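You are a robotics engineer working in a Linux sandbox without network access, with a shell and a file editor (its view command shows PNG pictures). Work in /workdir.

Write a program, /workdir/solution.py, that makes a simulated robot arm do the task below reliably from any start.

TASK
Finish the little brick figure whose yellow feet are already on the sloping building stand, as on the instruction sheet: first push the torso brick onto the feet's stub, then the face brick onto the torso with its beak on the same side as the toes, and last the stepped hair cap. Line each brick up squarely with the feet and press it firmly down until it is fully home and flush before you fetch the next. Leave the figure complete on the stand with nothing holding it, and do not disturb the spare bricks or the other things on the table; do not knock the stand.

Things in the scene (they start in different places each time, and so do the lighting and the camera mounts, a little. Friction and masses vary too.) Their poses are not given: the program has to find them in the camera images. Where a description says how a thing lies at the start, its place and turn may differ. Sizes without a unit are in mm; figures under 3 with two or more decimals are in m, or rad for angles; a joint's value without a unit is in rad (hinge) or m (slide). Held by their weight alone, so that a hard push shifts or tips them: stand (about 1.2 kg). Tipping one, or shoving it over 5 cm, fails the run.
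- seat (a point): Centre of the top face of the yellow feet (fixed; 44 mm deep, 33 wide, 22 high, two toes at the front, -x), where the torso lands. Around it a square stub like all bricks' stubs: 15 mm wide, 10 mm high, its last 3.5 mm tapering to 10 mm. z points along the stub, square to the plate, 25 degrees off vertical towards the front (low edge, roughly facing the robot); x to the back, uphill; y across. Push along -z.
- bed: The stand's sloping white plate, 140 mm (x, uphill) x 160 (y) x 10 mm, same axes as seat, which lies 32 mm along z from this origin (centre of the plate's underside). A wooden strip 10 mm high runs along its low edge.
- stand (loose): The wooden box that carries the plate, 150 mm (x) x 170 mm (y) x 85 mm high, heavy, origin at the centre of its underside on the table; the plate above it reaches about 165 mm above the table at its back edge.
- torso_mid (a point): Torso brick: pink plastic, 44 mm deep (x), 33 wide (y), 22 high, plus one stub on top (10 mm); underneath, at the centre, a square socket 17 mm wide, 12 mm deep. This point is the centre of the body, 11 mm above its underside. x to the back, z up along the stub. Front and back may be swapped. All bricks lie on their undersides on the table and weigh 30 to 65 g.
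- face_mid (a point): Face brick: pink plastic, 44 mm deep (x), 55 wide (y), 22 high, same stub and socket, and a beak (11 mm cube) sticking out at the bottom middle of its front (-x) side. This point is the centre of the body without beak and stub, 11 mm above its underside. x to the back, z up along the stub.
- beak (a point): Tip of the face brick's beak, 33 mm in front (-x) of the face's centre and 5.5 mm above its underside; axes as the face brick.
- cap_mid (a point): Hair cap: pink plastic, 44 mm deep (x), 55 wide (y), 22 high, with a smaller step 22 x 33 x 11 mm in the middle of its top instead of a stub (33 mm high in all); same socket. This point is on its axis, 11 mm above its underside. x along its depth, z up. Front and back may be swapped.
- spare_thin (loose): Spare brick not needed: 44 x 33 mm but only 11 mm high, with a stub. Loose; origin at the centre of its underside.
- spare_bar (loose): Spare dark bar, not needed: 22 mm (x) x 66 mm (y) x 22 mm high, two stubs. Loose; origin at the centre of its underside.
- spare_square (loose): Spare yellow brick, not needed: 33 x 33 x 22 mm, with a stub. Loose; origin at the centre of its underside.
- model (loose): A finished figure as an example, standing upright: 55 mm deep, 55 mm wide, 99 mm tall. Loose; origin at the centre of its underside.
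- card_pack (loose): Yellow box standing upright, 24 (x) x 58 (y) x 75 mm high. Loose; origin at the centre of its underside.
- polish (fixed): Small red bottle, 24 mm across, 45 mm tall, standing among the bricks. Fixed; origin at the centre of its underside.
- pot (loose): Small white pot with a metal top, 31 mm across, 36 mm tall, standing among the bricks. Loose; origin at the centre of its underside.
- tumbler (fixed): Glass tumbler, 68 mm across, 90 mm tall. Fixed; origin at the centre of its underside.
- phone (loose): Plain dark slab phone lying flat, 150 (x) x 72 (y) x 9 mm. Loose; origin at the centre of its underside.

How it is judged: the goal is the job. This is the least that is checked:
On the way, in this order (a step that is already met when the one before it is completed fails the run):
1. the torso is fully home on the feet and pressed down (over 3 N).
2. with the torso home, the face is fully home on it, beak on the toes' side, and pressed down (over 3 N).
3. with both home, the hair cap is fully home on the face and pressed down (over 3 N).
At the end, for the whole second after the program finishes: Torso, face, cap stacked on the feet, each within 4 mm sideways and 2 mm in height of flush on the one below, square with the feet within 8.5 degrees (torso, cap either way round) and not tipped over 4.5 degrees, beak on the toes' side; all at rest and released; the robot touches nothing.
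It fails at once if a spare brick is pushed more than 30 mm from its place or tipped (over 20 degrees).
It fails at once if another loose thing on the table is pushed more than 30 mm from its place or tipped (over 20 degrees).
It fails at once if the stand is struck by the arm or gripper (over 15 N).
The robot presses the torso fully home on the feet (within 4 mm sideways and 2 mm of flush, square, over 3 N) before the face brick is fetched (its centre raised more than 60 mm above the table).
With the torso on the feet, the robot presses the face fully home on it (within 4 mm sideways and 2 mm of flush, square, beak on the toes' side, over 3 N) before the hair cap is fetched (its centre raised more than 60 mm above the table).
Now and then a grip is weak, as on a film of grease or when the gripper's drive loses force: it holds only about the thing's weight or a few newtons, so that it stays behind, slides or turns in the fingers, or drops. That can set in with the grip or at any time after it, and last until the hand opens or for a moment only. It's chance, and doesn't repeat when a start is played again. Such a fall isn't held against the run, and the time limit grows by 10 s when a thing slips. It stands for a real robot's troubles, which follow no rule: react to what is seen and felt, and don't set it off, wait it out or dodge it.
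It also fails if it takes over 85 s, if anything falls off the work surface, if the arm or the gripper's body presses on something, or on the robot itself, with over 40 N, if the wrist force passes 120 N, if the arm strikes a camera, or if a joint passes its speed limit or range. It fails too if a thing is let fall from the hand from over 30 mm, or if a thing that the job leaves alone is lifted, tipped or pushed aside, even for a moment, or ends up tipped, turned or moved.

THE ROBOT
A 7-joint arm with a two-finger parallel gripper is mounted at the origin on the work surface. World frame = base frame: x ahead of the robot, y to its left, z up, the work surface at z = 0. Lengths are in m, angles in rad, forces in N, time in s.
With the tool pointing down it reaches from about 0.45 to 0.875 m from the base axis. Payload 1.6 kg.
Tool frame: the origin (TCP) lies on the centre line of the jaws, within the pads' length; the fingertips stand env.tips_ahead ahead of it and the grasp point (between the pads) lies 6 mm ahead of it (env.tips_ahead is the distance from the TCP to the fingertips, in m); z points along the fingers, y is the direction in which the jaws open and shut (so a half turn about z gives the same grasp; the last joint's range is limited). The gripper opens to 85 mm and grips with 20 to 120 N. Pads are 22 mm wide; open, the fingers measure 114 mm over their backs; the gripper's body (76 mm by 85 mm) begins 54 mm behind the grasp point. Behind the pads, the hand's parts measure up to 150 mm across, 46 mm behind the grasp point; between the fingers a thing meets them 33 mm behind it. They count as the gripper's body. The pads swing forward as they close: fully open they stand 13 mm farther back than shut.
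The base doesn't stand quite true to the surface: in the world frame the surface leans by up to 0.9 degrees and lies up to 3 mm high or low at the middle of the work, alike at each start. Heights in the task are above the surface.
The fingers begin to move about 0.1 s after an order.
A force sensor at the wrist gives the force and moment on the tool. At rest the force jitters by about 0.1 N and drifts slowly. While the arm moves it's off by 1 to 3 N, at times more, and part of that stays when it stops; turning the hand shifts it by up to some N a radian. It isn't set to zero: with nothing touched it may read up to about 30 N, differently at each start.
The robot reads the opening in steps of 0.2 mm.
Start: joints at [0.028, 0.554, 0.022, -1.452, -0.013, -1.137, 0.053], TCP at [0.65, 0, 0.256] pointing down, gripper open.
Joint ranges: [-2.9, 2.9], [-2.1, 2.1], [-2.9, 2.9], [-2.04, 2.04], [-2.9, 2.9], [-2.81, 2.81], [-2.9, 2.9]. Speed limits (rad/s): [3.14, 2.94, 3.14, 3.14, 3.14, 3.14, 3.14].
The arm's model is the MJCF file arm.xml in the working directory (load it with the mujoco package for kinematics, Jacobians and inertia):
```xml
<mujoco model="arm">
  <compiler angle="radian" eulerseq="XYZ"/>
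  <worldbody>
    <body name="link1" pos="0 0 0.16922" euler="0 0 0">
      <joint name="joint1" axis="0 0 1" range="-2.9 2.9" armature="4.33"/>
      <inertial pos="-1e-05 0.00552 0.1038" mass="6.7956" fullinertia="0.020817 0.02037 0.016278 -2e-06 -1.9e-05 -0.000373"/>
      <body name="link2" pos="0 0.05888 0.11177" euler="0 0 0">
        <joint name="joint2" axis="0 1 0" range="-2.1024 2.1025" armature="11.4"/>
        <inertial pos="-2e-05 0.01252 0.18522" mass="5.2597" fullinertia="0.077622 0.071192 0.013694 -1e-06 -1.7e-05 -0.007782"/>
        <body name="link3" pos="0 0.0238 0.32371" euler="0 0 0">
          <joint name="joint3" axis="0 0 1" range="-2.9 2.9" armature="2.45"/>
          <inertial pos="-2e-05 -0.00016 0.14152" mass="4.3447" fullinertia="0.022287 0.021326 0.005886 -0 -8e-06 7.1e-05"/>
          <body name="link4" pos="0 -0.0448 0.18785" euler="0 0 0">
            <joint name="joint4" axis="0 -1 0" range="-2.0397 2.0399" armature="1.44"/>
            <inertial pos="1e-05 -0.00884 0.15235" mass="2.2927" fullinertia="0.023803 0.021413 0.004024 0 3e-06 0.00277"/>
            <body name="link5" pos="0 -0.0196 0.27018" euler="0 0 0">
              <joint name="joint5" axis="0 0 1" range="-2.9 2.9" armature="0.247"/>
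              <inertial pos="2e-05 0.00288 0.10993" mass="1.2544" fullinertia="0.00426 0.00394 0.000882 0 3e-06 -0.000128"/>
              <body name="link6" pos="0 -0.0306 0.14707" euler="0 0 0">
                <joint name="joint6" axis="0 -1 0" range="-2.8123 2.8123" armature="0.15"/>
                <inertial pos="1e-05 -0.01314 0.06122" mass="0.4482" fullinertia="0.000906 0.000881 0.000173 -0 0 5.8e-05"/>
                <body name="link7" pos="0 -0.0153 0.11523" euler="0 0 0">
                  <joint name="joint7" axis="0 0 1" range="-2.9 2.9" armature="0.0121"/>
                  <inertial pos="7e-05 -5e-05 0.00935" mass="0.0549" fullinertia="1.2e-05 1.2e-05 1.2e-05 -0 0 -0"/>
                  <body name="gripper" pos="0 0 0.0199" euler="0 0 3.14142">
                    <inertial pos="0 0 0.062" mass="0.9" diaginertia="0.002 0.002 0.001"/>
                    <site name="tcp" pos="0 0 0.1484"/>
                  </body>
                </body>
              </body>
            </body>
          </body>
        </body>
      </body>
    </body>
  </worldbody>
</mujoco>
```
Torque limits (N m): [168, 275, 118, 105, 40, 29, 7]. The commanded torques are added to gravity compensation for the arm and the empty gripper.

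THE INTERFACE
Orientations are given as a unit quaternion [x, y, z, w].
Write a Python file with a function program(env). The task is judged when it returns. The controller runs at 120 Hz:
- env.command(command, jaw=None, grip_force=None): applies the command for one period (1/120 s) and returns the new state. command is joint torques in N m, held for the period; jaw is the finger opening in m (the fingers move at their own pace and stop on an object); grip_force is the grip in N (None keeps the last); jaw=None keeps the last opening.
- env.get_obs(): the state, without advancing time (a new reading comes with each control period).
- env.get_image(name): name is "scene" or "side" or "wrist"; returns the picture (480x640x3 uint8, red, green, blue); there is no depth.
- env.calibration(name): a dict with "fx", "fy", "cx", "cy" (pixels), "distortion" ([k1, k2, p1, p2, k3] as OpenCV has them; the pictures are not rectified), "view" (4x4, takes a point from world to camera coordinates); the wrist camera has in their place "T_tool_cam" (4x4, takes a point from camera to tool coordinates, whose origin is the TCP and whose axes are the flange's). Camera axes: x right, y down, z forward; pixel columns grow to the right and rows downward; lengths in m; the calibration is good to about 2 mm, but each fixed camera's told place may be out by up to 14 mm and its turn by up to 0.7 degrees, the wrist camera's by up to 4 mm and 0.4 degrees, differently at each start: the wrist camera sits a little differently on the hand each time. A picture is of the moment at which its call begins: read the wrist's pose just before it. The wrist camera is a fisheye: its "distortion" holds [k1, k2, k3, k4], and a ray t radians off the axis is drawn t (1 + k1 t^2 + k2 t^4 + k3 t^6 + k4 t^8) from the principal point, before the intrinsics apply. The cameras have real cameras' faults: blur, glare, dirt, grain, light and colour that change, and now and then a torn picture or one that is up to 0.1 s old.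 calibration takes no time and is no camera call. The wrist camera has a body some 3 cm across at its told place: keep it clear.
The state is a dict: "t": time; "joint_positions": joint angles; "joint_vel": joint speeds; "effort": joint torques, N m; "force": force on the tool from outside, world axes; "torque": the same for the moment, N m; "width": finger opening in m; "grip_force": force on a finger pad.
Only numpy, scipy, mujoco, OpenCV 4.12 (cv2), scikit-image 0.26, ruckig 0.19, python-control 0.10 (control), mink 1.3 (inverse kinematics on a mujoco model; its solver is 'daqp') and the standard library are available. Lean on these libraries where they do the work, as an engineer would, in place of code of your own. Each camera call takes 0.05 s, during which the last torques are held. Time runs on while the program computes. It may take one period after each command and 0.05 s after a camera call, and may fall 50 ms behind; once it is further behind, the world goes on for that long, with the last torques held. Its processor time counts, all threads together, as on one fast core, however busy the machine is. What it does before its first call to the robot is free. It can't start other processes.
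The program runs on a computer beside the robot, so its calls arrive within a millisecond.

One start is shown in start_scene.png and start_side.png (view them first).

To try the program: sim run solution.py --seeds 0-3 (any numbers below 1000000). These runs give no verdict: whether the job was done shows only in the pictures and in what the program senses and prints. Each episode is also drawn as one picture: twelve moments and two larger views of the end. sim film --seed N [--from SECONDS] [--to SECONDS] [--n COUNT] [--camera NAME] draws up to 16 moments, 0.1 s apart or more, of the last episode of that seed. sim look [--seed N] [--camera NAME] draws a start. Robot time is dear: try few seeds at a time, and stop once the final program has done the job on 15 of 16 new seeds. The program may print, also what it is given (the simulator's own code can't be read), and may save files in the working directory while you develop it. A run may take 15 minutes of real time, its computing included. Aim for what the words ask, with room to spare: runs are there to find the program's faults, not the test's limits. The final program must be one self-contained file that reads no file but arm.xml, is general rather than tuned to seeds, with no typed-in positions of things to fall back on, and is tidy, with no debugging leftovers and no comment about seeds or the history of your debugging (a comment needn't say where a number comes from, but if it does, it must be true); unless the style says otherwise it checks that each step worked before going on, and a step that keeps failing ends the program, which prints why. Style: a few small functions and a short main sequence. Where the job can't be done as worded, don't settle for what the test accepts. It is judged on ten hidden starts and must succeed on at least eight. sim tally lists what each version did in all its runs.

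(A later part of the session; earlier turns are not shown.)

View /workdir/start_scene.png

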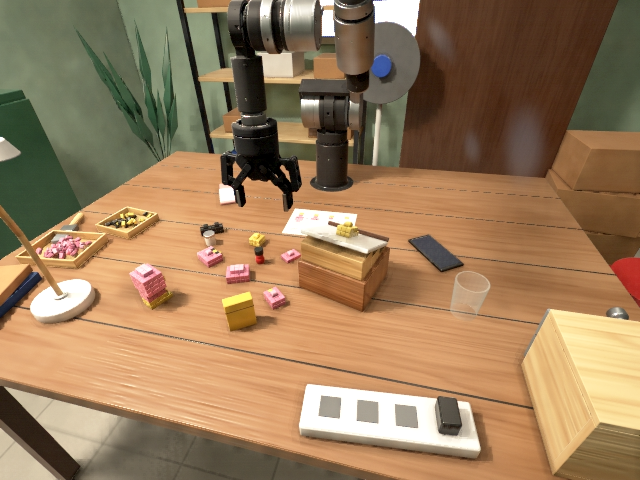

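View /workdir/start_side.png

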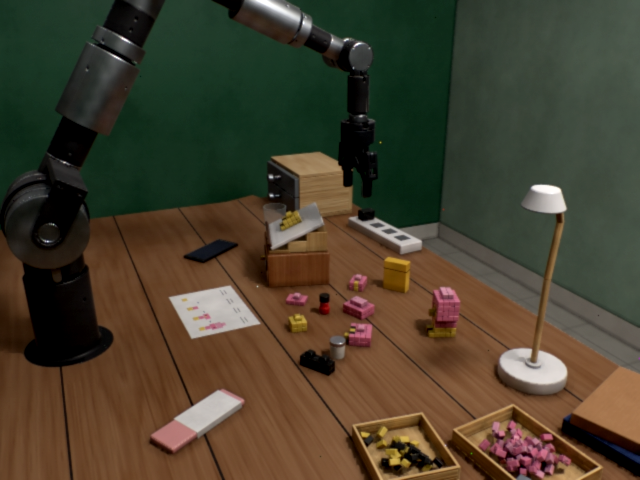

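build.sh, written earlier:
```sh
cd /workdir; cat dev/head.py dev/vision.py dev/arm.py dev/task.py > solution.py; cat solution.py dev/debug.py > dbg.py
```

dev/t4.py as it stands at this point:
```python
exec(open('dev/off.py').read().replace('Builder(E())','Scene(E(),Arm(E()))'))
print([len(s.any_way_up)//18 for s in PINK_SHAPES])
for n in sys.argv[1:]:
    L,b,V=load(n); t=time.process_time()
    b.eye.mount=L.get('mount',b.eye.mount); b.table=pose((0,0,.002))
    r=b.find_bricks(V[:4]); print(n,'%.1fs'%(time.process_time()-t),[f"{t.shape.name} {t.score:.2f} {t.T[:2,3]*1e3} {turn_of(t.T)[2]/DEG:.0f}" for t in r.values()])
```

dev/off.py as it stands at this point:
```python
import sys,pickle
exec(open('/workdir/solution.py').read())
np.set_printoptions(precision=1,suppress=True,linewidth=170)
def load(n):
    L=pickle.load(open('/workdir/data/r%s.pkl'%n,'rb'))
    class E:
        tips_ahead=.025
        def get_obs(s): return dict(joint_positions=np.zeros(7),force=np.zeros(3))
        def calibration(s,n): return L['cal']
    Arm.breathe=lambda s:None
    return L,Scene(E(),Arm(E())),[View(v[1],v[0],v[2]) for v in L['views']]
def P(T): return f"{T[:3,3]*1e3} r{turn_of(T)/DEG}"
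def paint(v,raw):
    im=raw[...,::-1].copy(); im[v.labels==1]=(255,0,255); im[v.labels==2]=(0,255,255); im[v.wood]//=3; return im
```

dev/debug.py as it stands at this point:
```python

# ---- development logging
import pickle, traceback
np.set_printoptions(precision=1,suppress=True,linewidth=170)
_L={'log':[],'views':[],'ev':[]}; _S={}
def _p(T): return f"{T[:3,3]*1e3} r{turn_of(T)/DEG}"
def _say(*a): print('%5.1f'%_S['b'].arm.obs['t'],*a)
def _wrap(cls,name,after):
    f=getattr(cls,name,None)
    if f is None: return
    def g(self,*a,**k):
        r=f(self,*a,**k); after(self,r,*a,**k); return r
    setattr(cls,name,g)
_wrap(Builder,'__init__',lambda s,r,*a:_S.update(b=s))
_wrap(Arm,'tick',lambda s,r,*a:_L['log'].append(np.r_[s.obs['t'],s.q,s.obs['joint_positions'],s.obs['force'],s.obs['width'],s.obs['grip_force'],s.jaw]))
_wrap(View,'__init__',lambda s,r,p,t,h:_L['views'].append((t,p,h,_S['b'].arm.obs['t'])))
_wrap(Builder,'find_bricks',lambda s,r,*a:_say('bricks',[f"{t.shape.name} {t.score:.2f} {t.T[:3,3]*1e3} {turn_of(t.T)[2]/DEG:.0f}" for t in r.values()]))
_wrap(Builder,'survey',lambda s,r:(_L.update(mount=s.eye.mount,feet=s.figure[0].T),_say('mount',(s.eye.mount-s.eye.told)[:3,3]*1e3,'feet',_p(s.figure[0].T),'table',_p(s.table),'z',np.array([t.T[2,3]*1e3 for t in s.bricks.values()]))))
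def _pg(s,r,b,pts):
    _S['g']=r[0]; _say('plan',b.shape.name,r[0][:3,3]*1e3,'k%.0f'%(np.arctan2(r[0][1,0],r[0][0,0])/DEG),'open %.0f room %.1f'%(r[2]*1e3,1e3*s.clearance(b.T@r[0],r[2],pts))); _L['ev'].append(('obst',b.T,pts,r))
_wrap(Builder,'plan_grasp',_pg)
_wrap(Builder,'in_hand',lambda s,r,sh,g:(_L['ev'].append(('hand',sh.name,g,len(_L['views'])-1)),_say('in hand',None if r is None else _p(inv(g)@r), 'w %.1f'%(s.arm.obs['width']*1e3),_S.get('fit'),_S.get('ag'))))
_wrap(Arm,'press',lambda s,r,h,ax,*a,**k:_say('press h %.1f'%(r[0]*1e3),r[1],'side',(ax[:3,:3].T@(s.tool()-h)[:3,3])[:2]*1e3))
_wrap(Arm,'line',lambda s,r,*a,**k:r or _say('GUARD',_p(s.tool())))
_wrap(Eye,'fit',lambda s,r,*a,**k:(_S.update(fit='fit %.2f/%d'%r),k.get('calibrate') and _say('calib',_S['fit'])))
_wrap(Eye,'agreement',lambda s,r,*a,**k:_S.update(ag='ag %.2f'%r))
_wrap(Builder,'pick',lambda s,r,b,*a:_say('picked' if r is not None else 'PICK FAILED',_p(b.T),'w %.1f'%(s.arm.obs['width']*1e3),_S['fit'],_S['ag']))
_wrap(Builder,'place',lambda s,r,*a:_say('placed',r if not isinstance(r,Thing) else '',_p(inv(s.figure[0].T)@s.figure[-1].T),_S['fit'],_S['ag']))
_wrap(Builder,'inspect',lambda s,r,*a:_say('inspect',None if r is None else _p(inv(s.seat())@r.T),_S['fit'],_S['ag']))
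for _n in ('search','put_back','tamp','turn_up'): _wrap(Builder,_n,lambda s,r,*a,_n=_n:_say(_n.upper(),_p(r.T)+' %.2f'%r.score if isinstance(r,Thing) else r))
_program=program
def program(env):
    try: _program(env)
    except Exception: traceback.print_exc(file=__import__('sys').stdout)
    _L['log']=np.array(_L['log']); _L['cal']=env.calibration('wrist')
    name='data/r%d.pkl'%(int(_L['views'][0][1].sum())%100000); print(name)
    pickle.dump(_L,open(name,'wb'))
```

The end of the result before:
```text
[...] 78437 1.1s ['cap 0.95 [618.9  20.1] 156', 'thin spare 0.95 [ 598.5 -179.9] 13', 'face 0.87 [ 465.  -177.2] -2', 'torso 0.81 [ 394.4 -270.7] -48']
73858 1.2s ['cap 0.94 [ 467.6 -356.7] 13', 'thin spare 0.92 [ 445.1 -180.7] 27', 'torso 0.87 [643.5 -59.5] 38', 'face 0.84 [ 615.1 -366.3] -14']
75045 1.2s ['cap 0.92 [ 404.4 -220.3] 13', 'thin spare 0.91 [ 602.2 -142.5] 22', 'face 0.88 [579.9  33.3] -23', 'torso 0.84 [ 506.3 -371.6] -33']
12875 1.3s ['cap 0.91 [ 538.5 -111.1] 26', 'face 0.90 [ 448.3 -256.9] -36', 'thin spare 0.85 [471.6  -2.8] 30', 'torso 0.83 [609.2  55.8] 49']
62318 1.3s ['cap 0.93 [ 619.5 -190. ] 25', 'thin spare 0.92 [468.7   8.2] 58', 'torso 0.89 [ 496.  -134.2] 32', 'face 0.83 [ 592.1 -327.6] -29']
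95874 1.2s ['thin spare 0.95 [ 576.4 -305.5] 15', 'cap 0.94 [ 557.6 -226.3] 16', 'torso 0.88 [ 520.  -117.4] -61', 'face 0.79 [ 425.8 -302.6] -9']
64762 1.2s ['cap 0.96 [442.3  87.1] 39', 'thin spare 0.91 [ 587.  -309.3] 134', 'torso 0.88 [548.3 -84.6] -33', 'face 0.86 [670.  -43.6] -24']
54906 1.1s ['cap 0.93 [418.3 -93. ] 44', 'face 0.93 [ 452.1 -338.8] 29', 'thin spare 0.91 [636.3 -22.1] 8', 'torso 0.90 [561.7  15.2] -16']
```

```bash
cd /workdir; cat > dev/t5.py <<'E'
exec(open('dev/off.py').read())
S={s.name:s for s in PINK_SHAPES}
for n in sys.argv[1:]:
    L,b,V=load(n); b.eye.mount=L['mount']
    for e in L['ev']:
        if e[0]!='hand': continue
        b.look=lambda:V[e[3]]; out=[]
        for x,z,a in ((0,0,0),(3,0,0),(0,5,0),(-6,-2,0),(2,8,0),(0,0,10),(0,3,-25),(0,0,40)):
            c=pose((0,0,CUBE)); g=c@pose((x*MM,0,-z*MM),(0,a*DEG,0))@inv(c)@e[2]
            r=b.in_hand(S[e[1]],g)
            if r is None: out.append('None'); continue
            d=e[2]@inv(r); out.append('%.1f,%.1f,%.1f'%(d[0,3]*1e3,d[2,3]*1e3,turn_of(d)[1]/DEG))
        print(n,e[1],' | '.join(out))
E
python dev/t5.py 64762 54906
cat > dev/debug.py <<'E'

# ---- development logging
import pickle, traceback
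np.set_printoptions(precision=1,suppress=True,linewidth=170)
_L={'log':[],'views':[],'ev':[]}; _S={'fit':'','ag':''}
def _p(T): return f"{T[:3,3]*1e3} r{turn_of(T)/DEG}"
def _say(*a): print('%5.1f'%_S['b'].arm.obs['t'],*a)
def _wrap(cls,name,after):
    f=getattr(cls,name) if cls else globals()[name]
    def g(self,*a,**k):
        r=f(self,*a,**k); after(self,r,*a,**k); return r
    setattr(cls,name,g) if cls else globals().__setitem__(name,g)
_wrap(Scene,'__init__',lambda s,r,*a:_S.update(b=s))
_wrap(Arm,'tick',lambda s,r,*a:_L['log'].append(np.r_[s.obs['t'],s.q,s.obs['joint_positions'],s.obs['force'],s.obs['width'],s.obs['grip_force'],s.jaw]))
_wrap(View,'__init__',lambda s,r,p,t,h:_L['views'].append((t,p,h,_S['b'].arm.obs['t'])))
_wrap(Scene,'survey',lambda s,r:(_L.update(mount=s.eye.mount,feet=s.figure[0].T,table=s.table,bricks={k.name:v.T.copy() for k,v in s.bricks.items()}),_say(_S['fit'],'mount',(s.eye.mount-s.eye.told)[:3,3]*1e3,'feet',s.figure[0].T[:3,3]*1e3,'%.0f'%(turn_of(s.figure[0].T)[2]/DEG),'lean',turn_of(s.table)[:2]/DEG,[f"{t.shape.name[:4]} {t.score:.2f}" for t in s.bricks.values()])))
def _pg(s,r,b,pts):
    _say('plan',b.shape.name,b.T[:3,3]*1e3,_S['fit'],_S['ag'],'k%.0f p%.0f'%(np.arctan2(r[0][0,1],-r[0][1,1])/DEG,np.arctan2(-r[0][2,0],-r[0][2,2])/DEG),'open %.0f room %.1f'%(r[2]*1e3,1e3*clearance(s.arm,b.T@r[0],r[2],pts))); _L['ev'].append(('obst',b.T,pts,r))
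_wrap(None,'plan_grasp',_pg)
_wrap(Scene,'in_hand',lambda s,r,sh,g:(_L['ev'].append(('hand',sh.name,g,len(_L['views'])-1)),_say('  in hand',None if r is None else _p(g@inv(r)),_S['fit'],_S['ag'])))
_wrap(Arm,'press',lambda s,r,h,ax,*a,**k:_say('  press h %.1f'%(r[0]*1e3),r[1] or 'SLID','side',(ax[:3,:3].T@(s.tool()-h)[:3,3])[:2]*1e3))
_wrap(Arm,'line',lambda s,r,*a,**k:r or _say('GUARD',_p(s.tool())))
def _fit(s,r,things,*a,**k): _S.update(fit='fit %.2f'%r,prev=_S.get('last'),last=things[0].T)
_wrap(Eye,'fit',_fit)
_wrap(Eye,'agreement',lambda s,r,*a,**k:_S.update(ag='ag %.2f'%r))
_wrap(None,'pick',lambda s,r,b,*a:r is None and _say('PICK FAILED w %.1f'%(s.arm.obs['width']*1e3)))
_wrap(Scene,'measure',lambda s,r,b:r is None and _say('MEASURE FAILED',_p(b.T),_S['ag']))
_wrap(Scene,'inspect',lambda s,r,sh,seat:_say('  inspect','BAD' if r is None else 'ok',_p(inv(seat)@_S['prev']),(inv(seat)@_S['last'])[:2,3]*1e3,_S['fit'],_S['ag']))
_wrap(Scene,'search',lambda s,r,*a:_say('SEARCH',_p(r.T),'%.2f tilt %.0f'%(r.score,np.arccos(r.T[:3,2]@r.support[:3,2])/DEG),'view',len(_L['views'])-1))
_wrap(None,'set_down',lambda s,r,*a:_say('SET DOWN',r*1e3))
_wrap(None,'push_home',lambda s,r,*a:r[1] or _say('NOT HOME w %.1f'%(s.arm.obs['width']*1e3)))
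_program=program
def program(env):
    try: _program(env)
    except Exception: traceback.print_exc(file=__import__('sys').stdout)
    _L['log']=np.array(_L['log']); _L['cal']=env.calibration('wrist')
    name='data/r%d.pkl'%(int(_L['views'][0][1].sum())%100000); print(name)
    pickle.dump(_L,open(name,'wb'))
E
sh dev/build.sh; sim run dbg.py --seeds 7-9
```

```text
64762 torso -0.4,-0.5,0.7 | -0.5,-0.6,0.8 | -0.3,-0.3,0.5 | -1.1,-1.5,0.9 | -0.7,-1.0,0.9 | -0.3,-0.5,0.1 | -4.0,6.5,32.0 | -0.4,-0.6,0.7
64762 face -0.2,-0.6,1.2 | -0.2,-0.6,0.9 | -0.2,-0.6,1.3 | -0.1,-0.5,0.9 | -0.2,-0.5,1.0 | -0.2,-0.6,0.8 | -0.2,-0.5,1.2 | -0.1,-0.5,1.0
64762 cap 0.3,-0.3,0.6 | 0.2,-0.3,0.5 | 0.3,-0.1,0.6 | 2.7,0.6,4.5 | 0.3,0.0,0.6 | 0.6,-0.2,-0.1 | 0.3,-0.1,0.7 | 0.3,-0.0,0.7
54906 torso -0.3,-0.9,0.6 | -0.3,-0.9,0.6 | -0.3,-0.8,0.7 | -0.3,-0.8,0.7 | -0.3,-0.9,0.7 | -0.3,-0.9,0.6 | -0.3,-0.8,0.8 | -0.3,-0.9,0.7
54906 face -0.3,-1.1,0.2 | -0.3,-1.0,0.4 | -0.3,-1.1,0.2 | -0.3,-1.1,0.4 | -0.4,-1.1,0.4 | -0.3,-1.0,0.3 | -0.3,-1.1,0.3 | -0.3,-1.1,0.2
54906 cap -0.1,-0.2,1.1 | -0.1,-0.2,1.0 | -0.1,-0.2,1.0 | -0.1,-0.2,1.0 | -0.1,-0.2,1.0 | -0.1,-0.2,1.0 | -4.7,4.7,32.2 | 7.9,4.0,-29.9
seed 7: stopped at 85.00 s: out of time (85.0 s)
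  peaks (forces smoothed over 0.04 s; joint_speed as a share of its limit): {'wrist_N': 9.5, 'joint_speed': 0.61}
  printed:
     11.5 fit 0.96 mount [0.2 0.7 1.5] feet [527.1 159.3 134.2] -9 lean [ 0.1 -0.4] ['cap 0.86', 'thin 0.86', 'tors 0.82', 'face 0.73']
     13.3 plan torso [645.2 -59.4   3.3] fit 1.00 ag 0.87 k0 p15 open 49 room 50.0
     19.2   in hand [-2.3  0.5 -2.1] r[-0.3  2.4  0.1] fit 0.54 ag 0.84
     19.2 NOT HOME w 31.6
     24.0   press h 2.4 True side [0.1 0. ]
     25.6 SET DOWN [651.3 -60.   33.1]
     27.1 SEARCH [648.4 -59.9  32.3] r[-179.6   -0.4    1.9] 0.90 tilt 178 view 8
     28.5 plan torso [648.6 -60.   32.6] fit 1.00 ag 0.87 k180 p-150 open 49 room 32.6
     37.5   press h 5.9 True side [ 0.2 -0.1]
     39.1 SET DOWN [651.8 -47.6  34.8]
     41.7 SEARCH [636.1 -73.5  21.6] r[-89.7 -52.3 -93.5] 0.85 tilt 89 view 10
     43.1 plan torso [636.7 -73.2  23.8] fit 0.97 ag 0.91 k180 p-45 open 49 room 55.3
     52.3   press h 1.7 True side [ 0.3 -0.2]
     54.0 SET DOWN [631.5 -57.5  26.2]
     56.6 SEARCH [644.9 -65.   28.6] r[ -44.1 -151.3   -8.5] 0.82 tilt 157 view 12
     58.0 plan torso [644.4 -63.3  34.8] fit 0.95 ag 0.87 k0 p150 open 49 room 22.2
     66.4   press h 9.1 True side [ 0. -0.]
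     68.0 SET DOWN [658.7 -59.5  34.8]
     70.0 SEARCH [652.2 -67.3  21.7] r[-31.1 -86.4 -31.5] 0.83 tilt 90 view 14
     71.4 plan torso [653.7 -68.9  23.9] fit 1.00 ag 0.78 k0 p75 open 49 room 20.9
     75.7 PICK FAILED w 49.0
     77.7 SEARCH [630.6 -59.7  22.9] r[124.6  -1.3 128.3] 0.85 tilt 89 view 16
     79.1 plan torso [632.1 -59.4  28.9] fit 1.00 ag 0.93 k180 p-45 open 49 room 30.0
seed 8: ran (47.7 s, 0.05 s of it while the program computed)
  peaks (forces smoothed over 0.04 s; joint_speed as a share of its limit): {'wrist_N': 12.23, 'joint_speed': 0.61}
  printed:
     11.6 fit 0.93 mount [1.4 0.6 2. ] feet [511.8 222.4 134. ] 9 lean [-0.1 -0.4] ['cap 0.91', 'thin 0.88', 'tors 0.85', 'face 0.84']
     13.0 plan torso [ 508.  -372.9    1.6] fit 0.85 ag 0.91 k0 p15 open 49 room 1000.0
     19.6   in hand [ 0.2  0.  -0.6] r[ 0.2 -3.1 -0.1] fit 0.59 ag 0.84
     21.9   press h 1.4 True side [ 0.2 -0.1]
     23.3   inspect ok [-1.1  0.2 -0.5] r[0.8 0.3 0.2] [-0.7 -0.2] fit 1.00 ag 0.78
     24.9 plan face [582.3  34.1   2.4] fit 1.00 ag 0.87 k0 p15 open 71 room 18.4
     30.8   in hand [-1.3  0.1 -1.2] r[0.2 1.2 0.1] fit 0.81 ag 0.89
     33.3   press h -0.1 True side [-0.1  0. ]
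     34.7   inspect ok [-1.9  0.1 -0.4] r[0.5 1.4 0.2] [-1.2 -0.2] fit 0.97 ag 0.88
     36.5 plan cap [ 404.4 -221.1    0.7] fit 0.98 ag 0.93 k0 p15 open 71 room 38.3
     42.6   in hand [-0.9  0.1 -1.3] r[ 0.3 -0.4 -0. ] fit 0.73 ag 0.82
     45.0   press h 0.0 True side [0.  0.1]
     46.4   inspect ok [-1.2 -0.6  0.4] r[0.1 0.8 0.3] [-1.1 -0.6] fit 0.97 ag 0.84
    The figure is complete.
    data/r2390.pkl
seed 9: ran (46.16 s, 0.05 s of it while the program computed)
  peaks (forces smoothed over 0.04 s; joint_speed as a share of its limit): {'wrist_N': 13.07, 'joint_speed': 0.61}
  printed:
     11.0 fit 0.96 mount [ 1.4 -2.7  2.5] feet [643.9 256.8 134.6] 9 lean [-0.3 -0.4] ['cap 0.89', 'thin 0.87', 'face 0.85', 'tors 0.85']
     12.8 plan torso [609.4  55.8   2.9] fit 1.00 ag 0.82 k0 p-0 open 49 room 49.7
     18.2   in hand [-1.2  0.7 -1.4] r[-0.1  1.6  0. ] fit 0.79 ag 0.90
     20.6   press h 0.8 True side [ 0.3 -0.1]
     22.0   inspect ok [-0.8 -0.7 -0.2] r[-0.7  1.4  0.5] [-0.2 -0.4] fit 1.00 ag 0.88
     24.2 plan face [ 448.4 -256.9    1.1] fit 1.00 ag 0.90 k0 p-0 open 71 room 50.0
     29.9   in hand [ 0.1  0.6 -0.7] r[-0.   1.6  0.1] fit 0.90 ag 0.95
     32.1   press h 1.6 True side [ 0.2 -0.1]
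     33.6   inspect ok [-1.1 -0.3  0.5] r[-0.2  0.9 -0. ] [-0.9 -0.2] fit 0.98 ag 0.80
     35.5 plan cap [ 538.7 -111.2    2.2] fit 1.00 ag 0.90 k0 p15 open 71 room 8.2
     41.2   in hand [-0.3  0.6 -0.8] r[-0.1 -2.5 -0. ] fit 0.71 ag 0.85
     43.5   press h 1.9 True side [ 0.3 -0. ]
     44.9   inspect ok [-1.5 -0.3  1. ] r[-0.2  0.7 -0.1] [-1.8 -0.2] fit 0.90 ag 0.80
    The figure is complete.
    data/r97537.pkl
seed 7 drawn, picture: /workdir/pics/film_15_7.png
seed 8 drawn, picture: /workdir/pics/film_15_8.png
seed 9 drawn, picture: /workdir/pics/film_15_9.png
3 run
```

```bash
cd /workdir; cat >> dev/off.py <<'E'
S={s.name:s for s in PINK_SHAPES}
def overlay(eye,v,raw,m,reach=2,size=480):
    r=eye.trace(v,m,reach*MM); tc=inv(eye.camera(v))@m.T
    ctr=eye.pixels(apply(tc,np.array([[0,0,.011]])))[0]; k=norm(tc[:3,3])/419/.085*size
    M=np.array([[k,0,size/2-k*ctr[0]],[0,k,size/2-k*ctr[1]]]); im=cv2.warpAffine(cv2.convertScaleAbs(raw[...,::-1],alpha=1.5),M,(size,size),flags=cv2.INTER_CUBIC)
    if len(r):
      p=eye.pixels(apply(tc,r[:,:3])); e=r[:,5]-(p*r[:,3:5]).sum(1)
      for a,n,ee,w in zip(p,r[:,3:5],e,r[:,6]):
        cv2.circle(im,tuple((M@[*a,1]).round().astype(int)),2,(0,255,0) if w==1 else (255,255,0),-1); cv2.circle(im,tuple((M@[*(a+n*ee),1]).round().astype(int)),2,(0,0,255),-1)
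    return im
def grid(o,f,n=4):
    while len(o)%n: o.append(o[0]*0)
    cv2.imwrite(f,np.vstack([np.hstack(o[i:i+n]) for i in range(0,len(o),n)]))
E
cat > dev/t6.py <<'E'
exec(open('dev/off.py').read())
o=[]
for n in sys.argv[1:]:
    L,b,V=load(n); b.eye.mount=L['mount']
    for e in L['ev']:
        if e[0]=='hand': v=V[e[3]]; o.append(overlay(b.eye,v,L['views'][e[3]][1],Thing(S[e[1]],v.tool@inv(e[2]))))
grid(o,'a.png')
E
python dev/t6.py 2390 97537 64762 54906; sim film --seed 7 --from 17 --to 60 --n 16 --camera wrist
```

View /workdir/a.png

```text
picture: /workdir/pics/part_0_7.png
```

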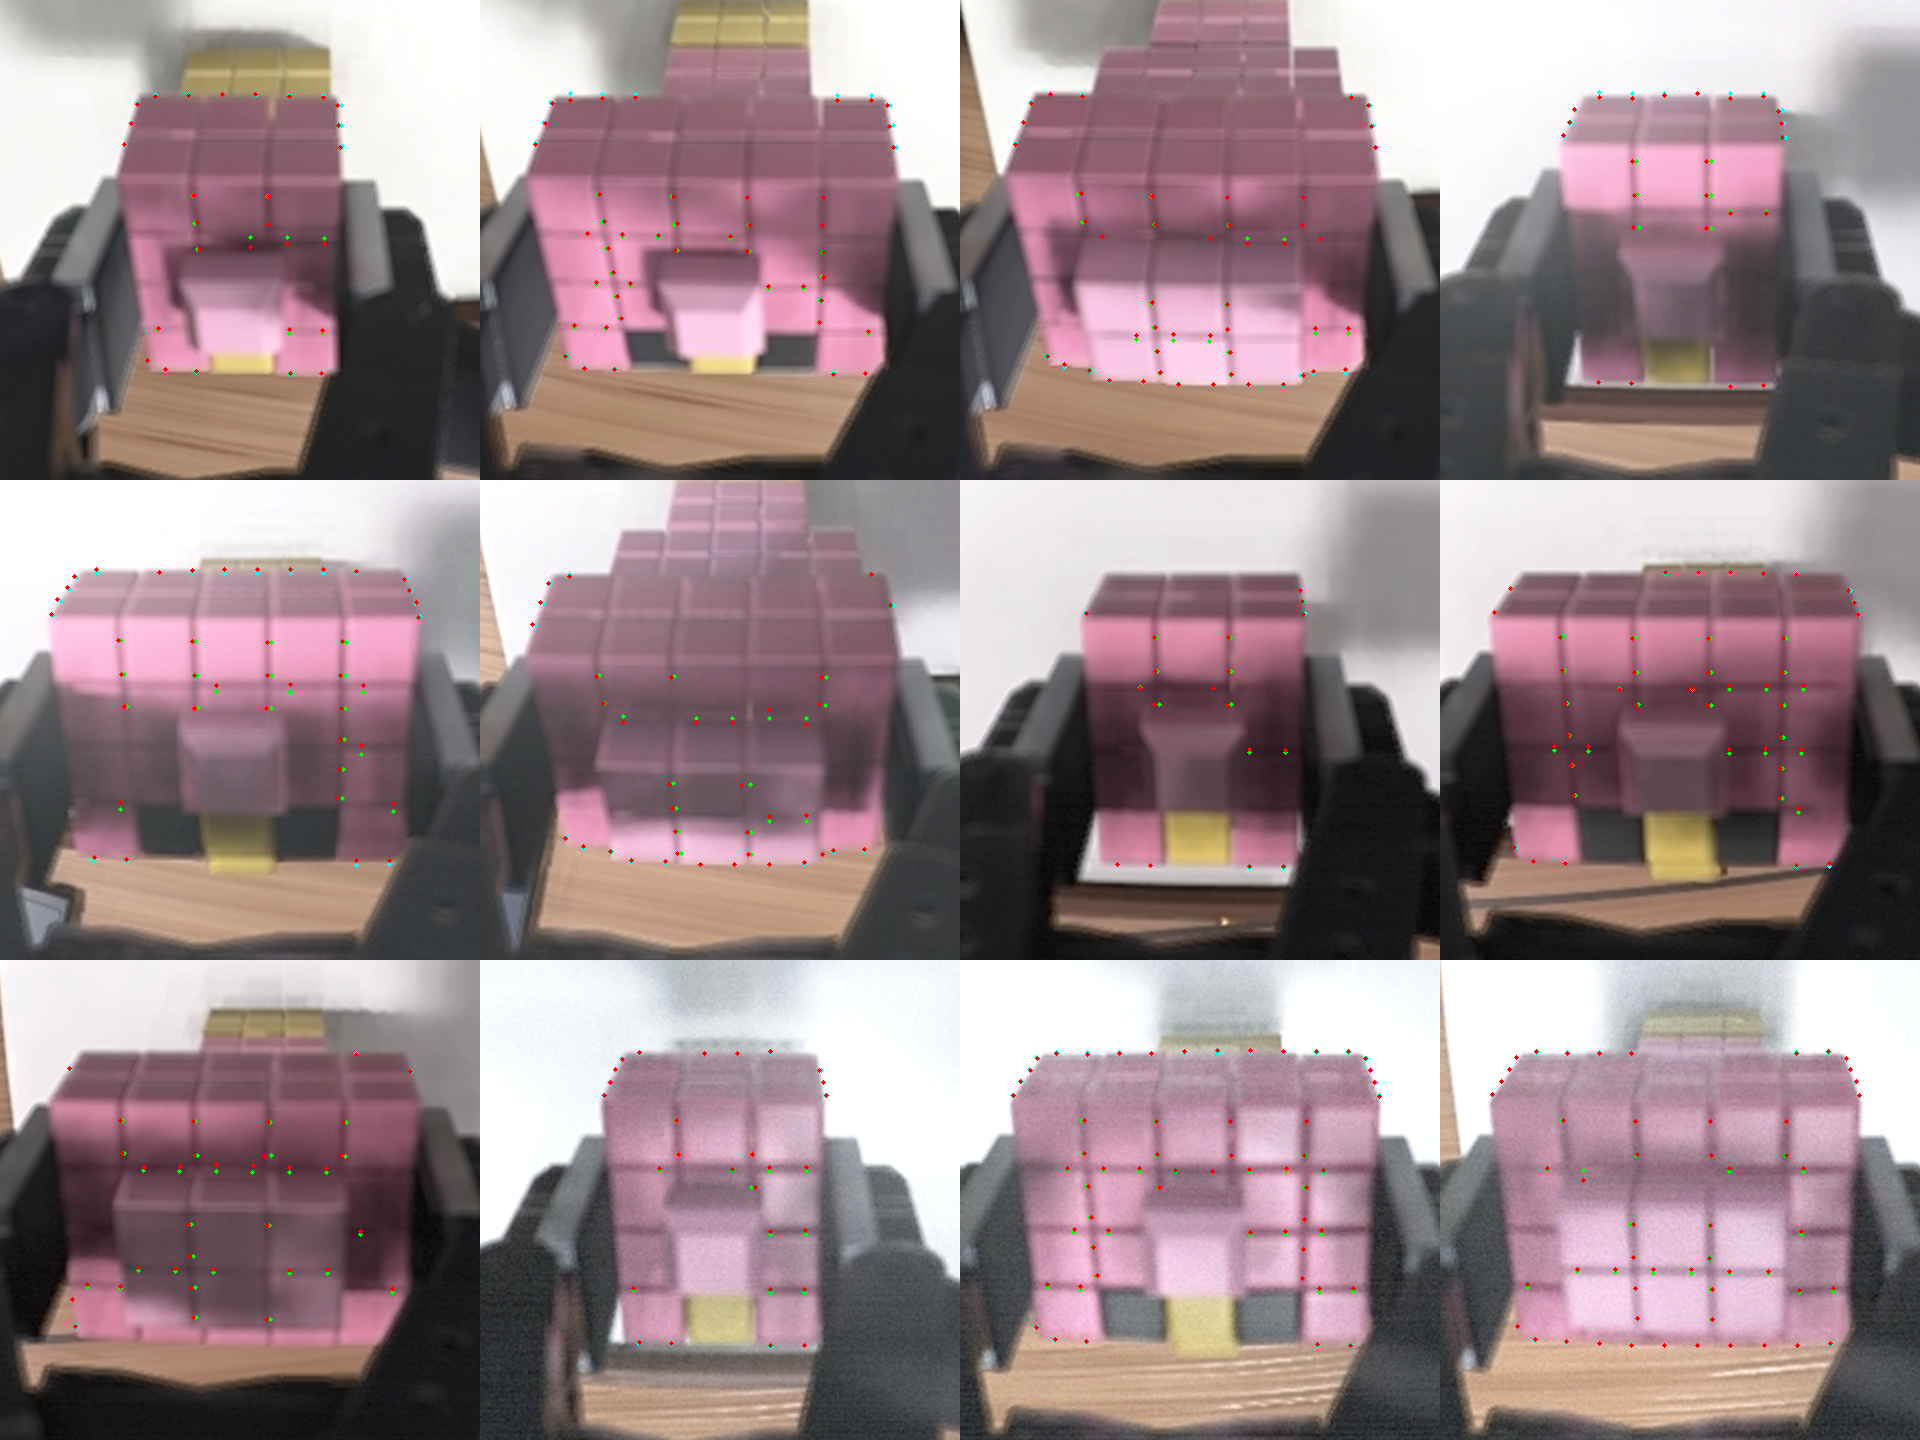

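View /workdir/pics/part_0_7.png

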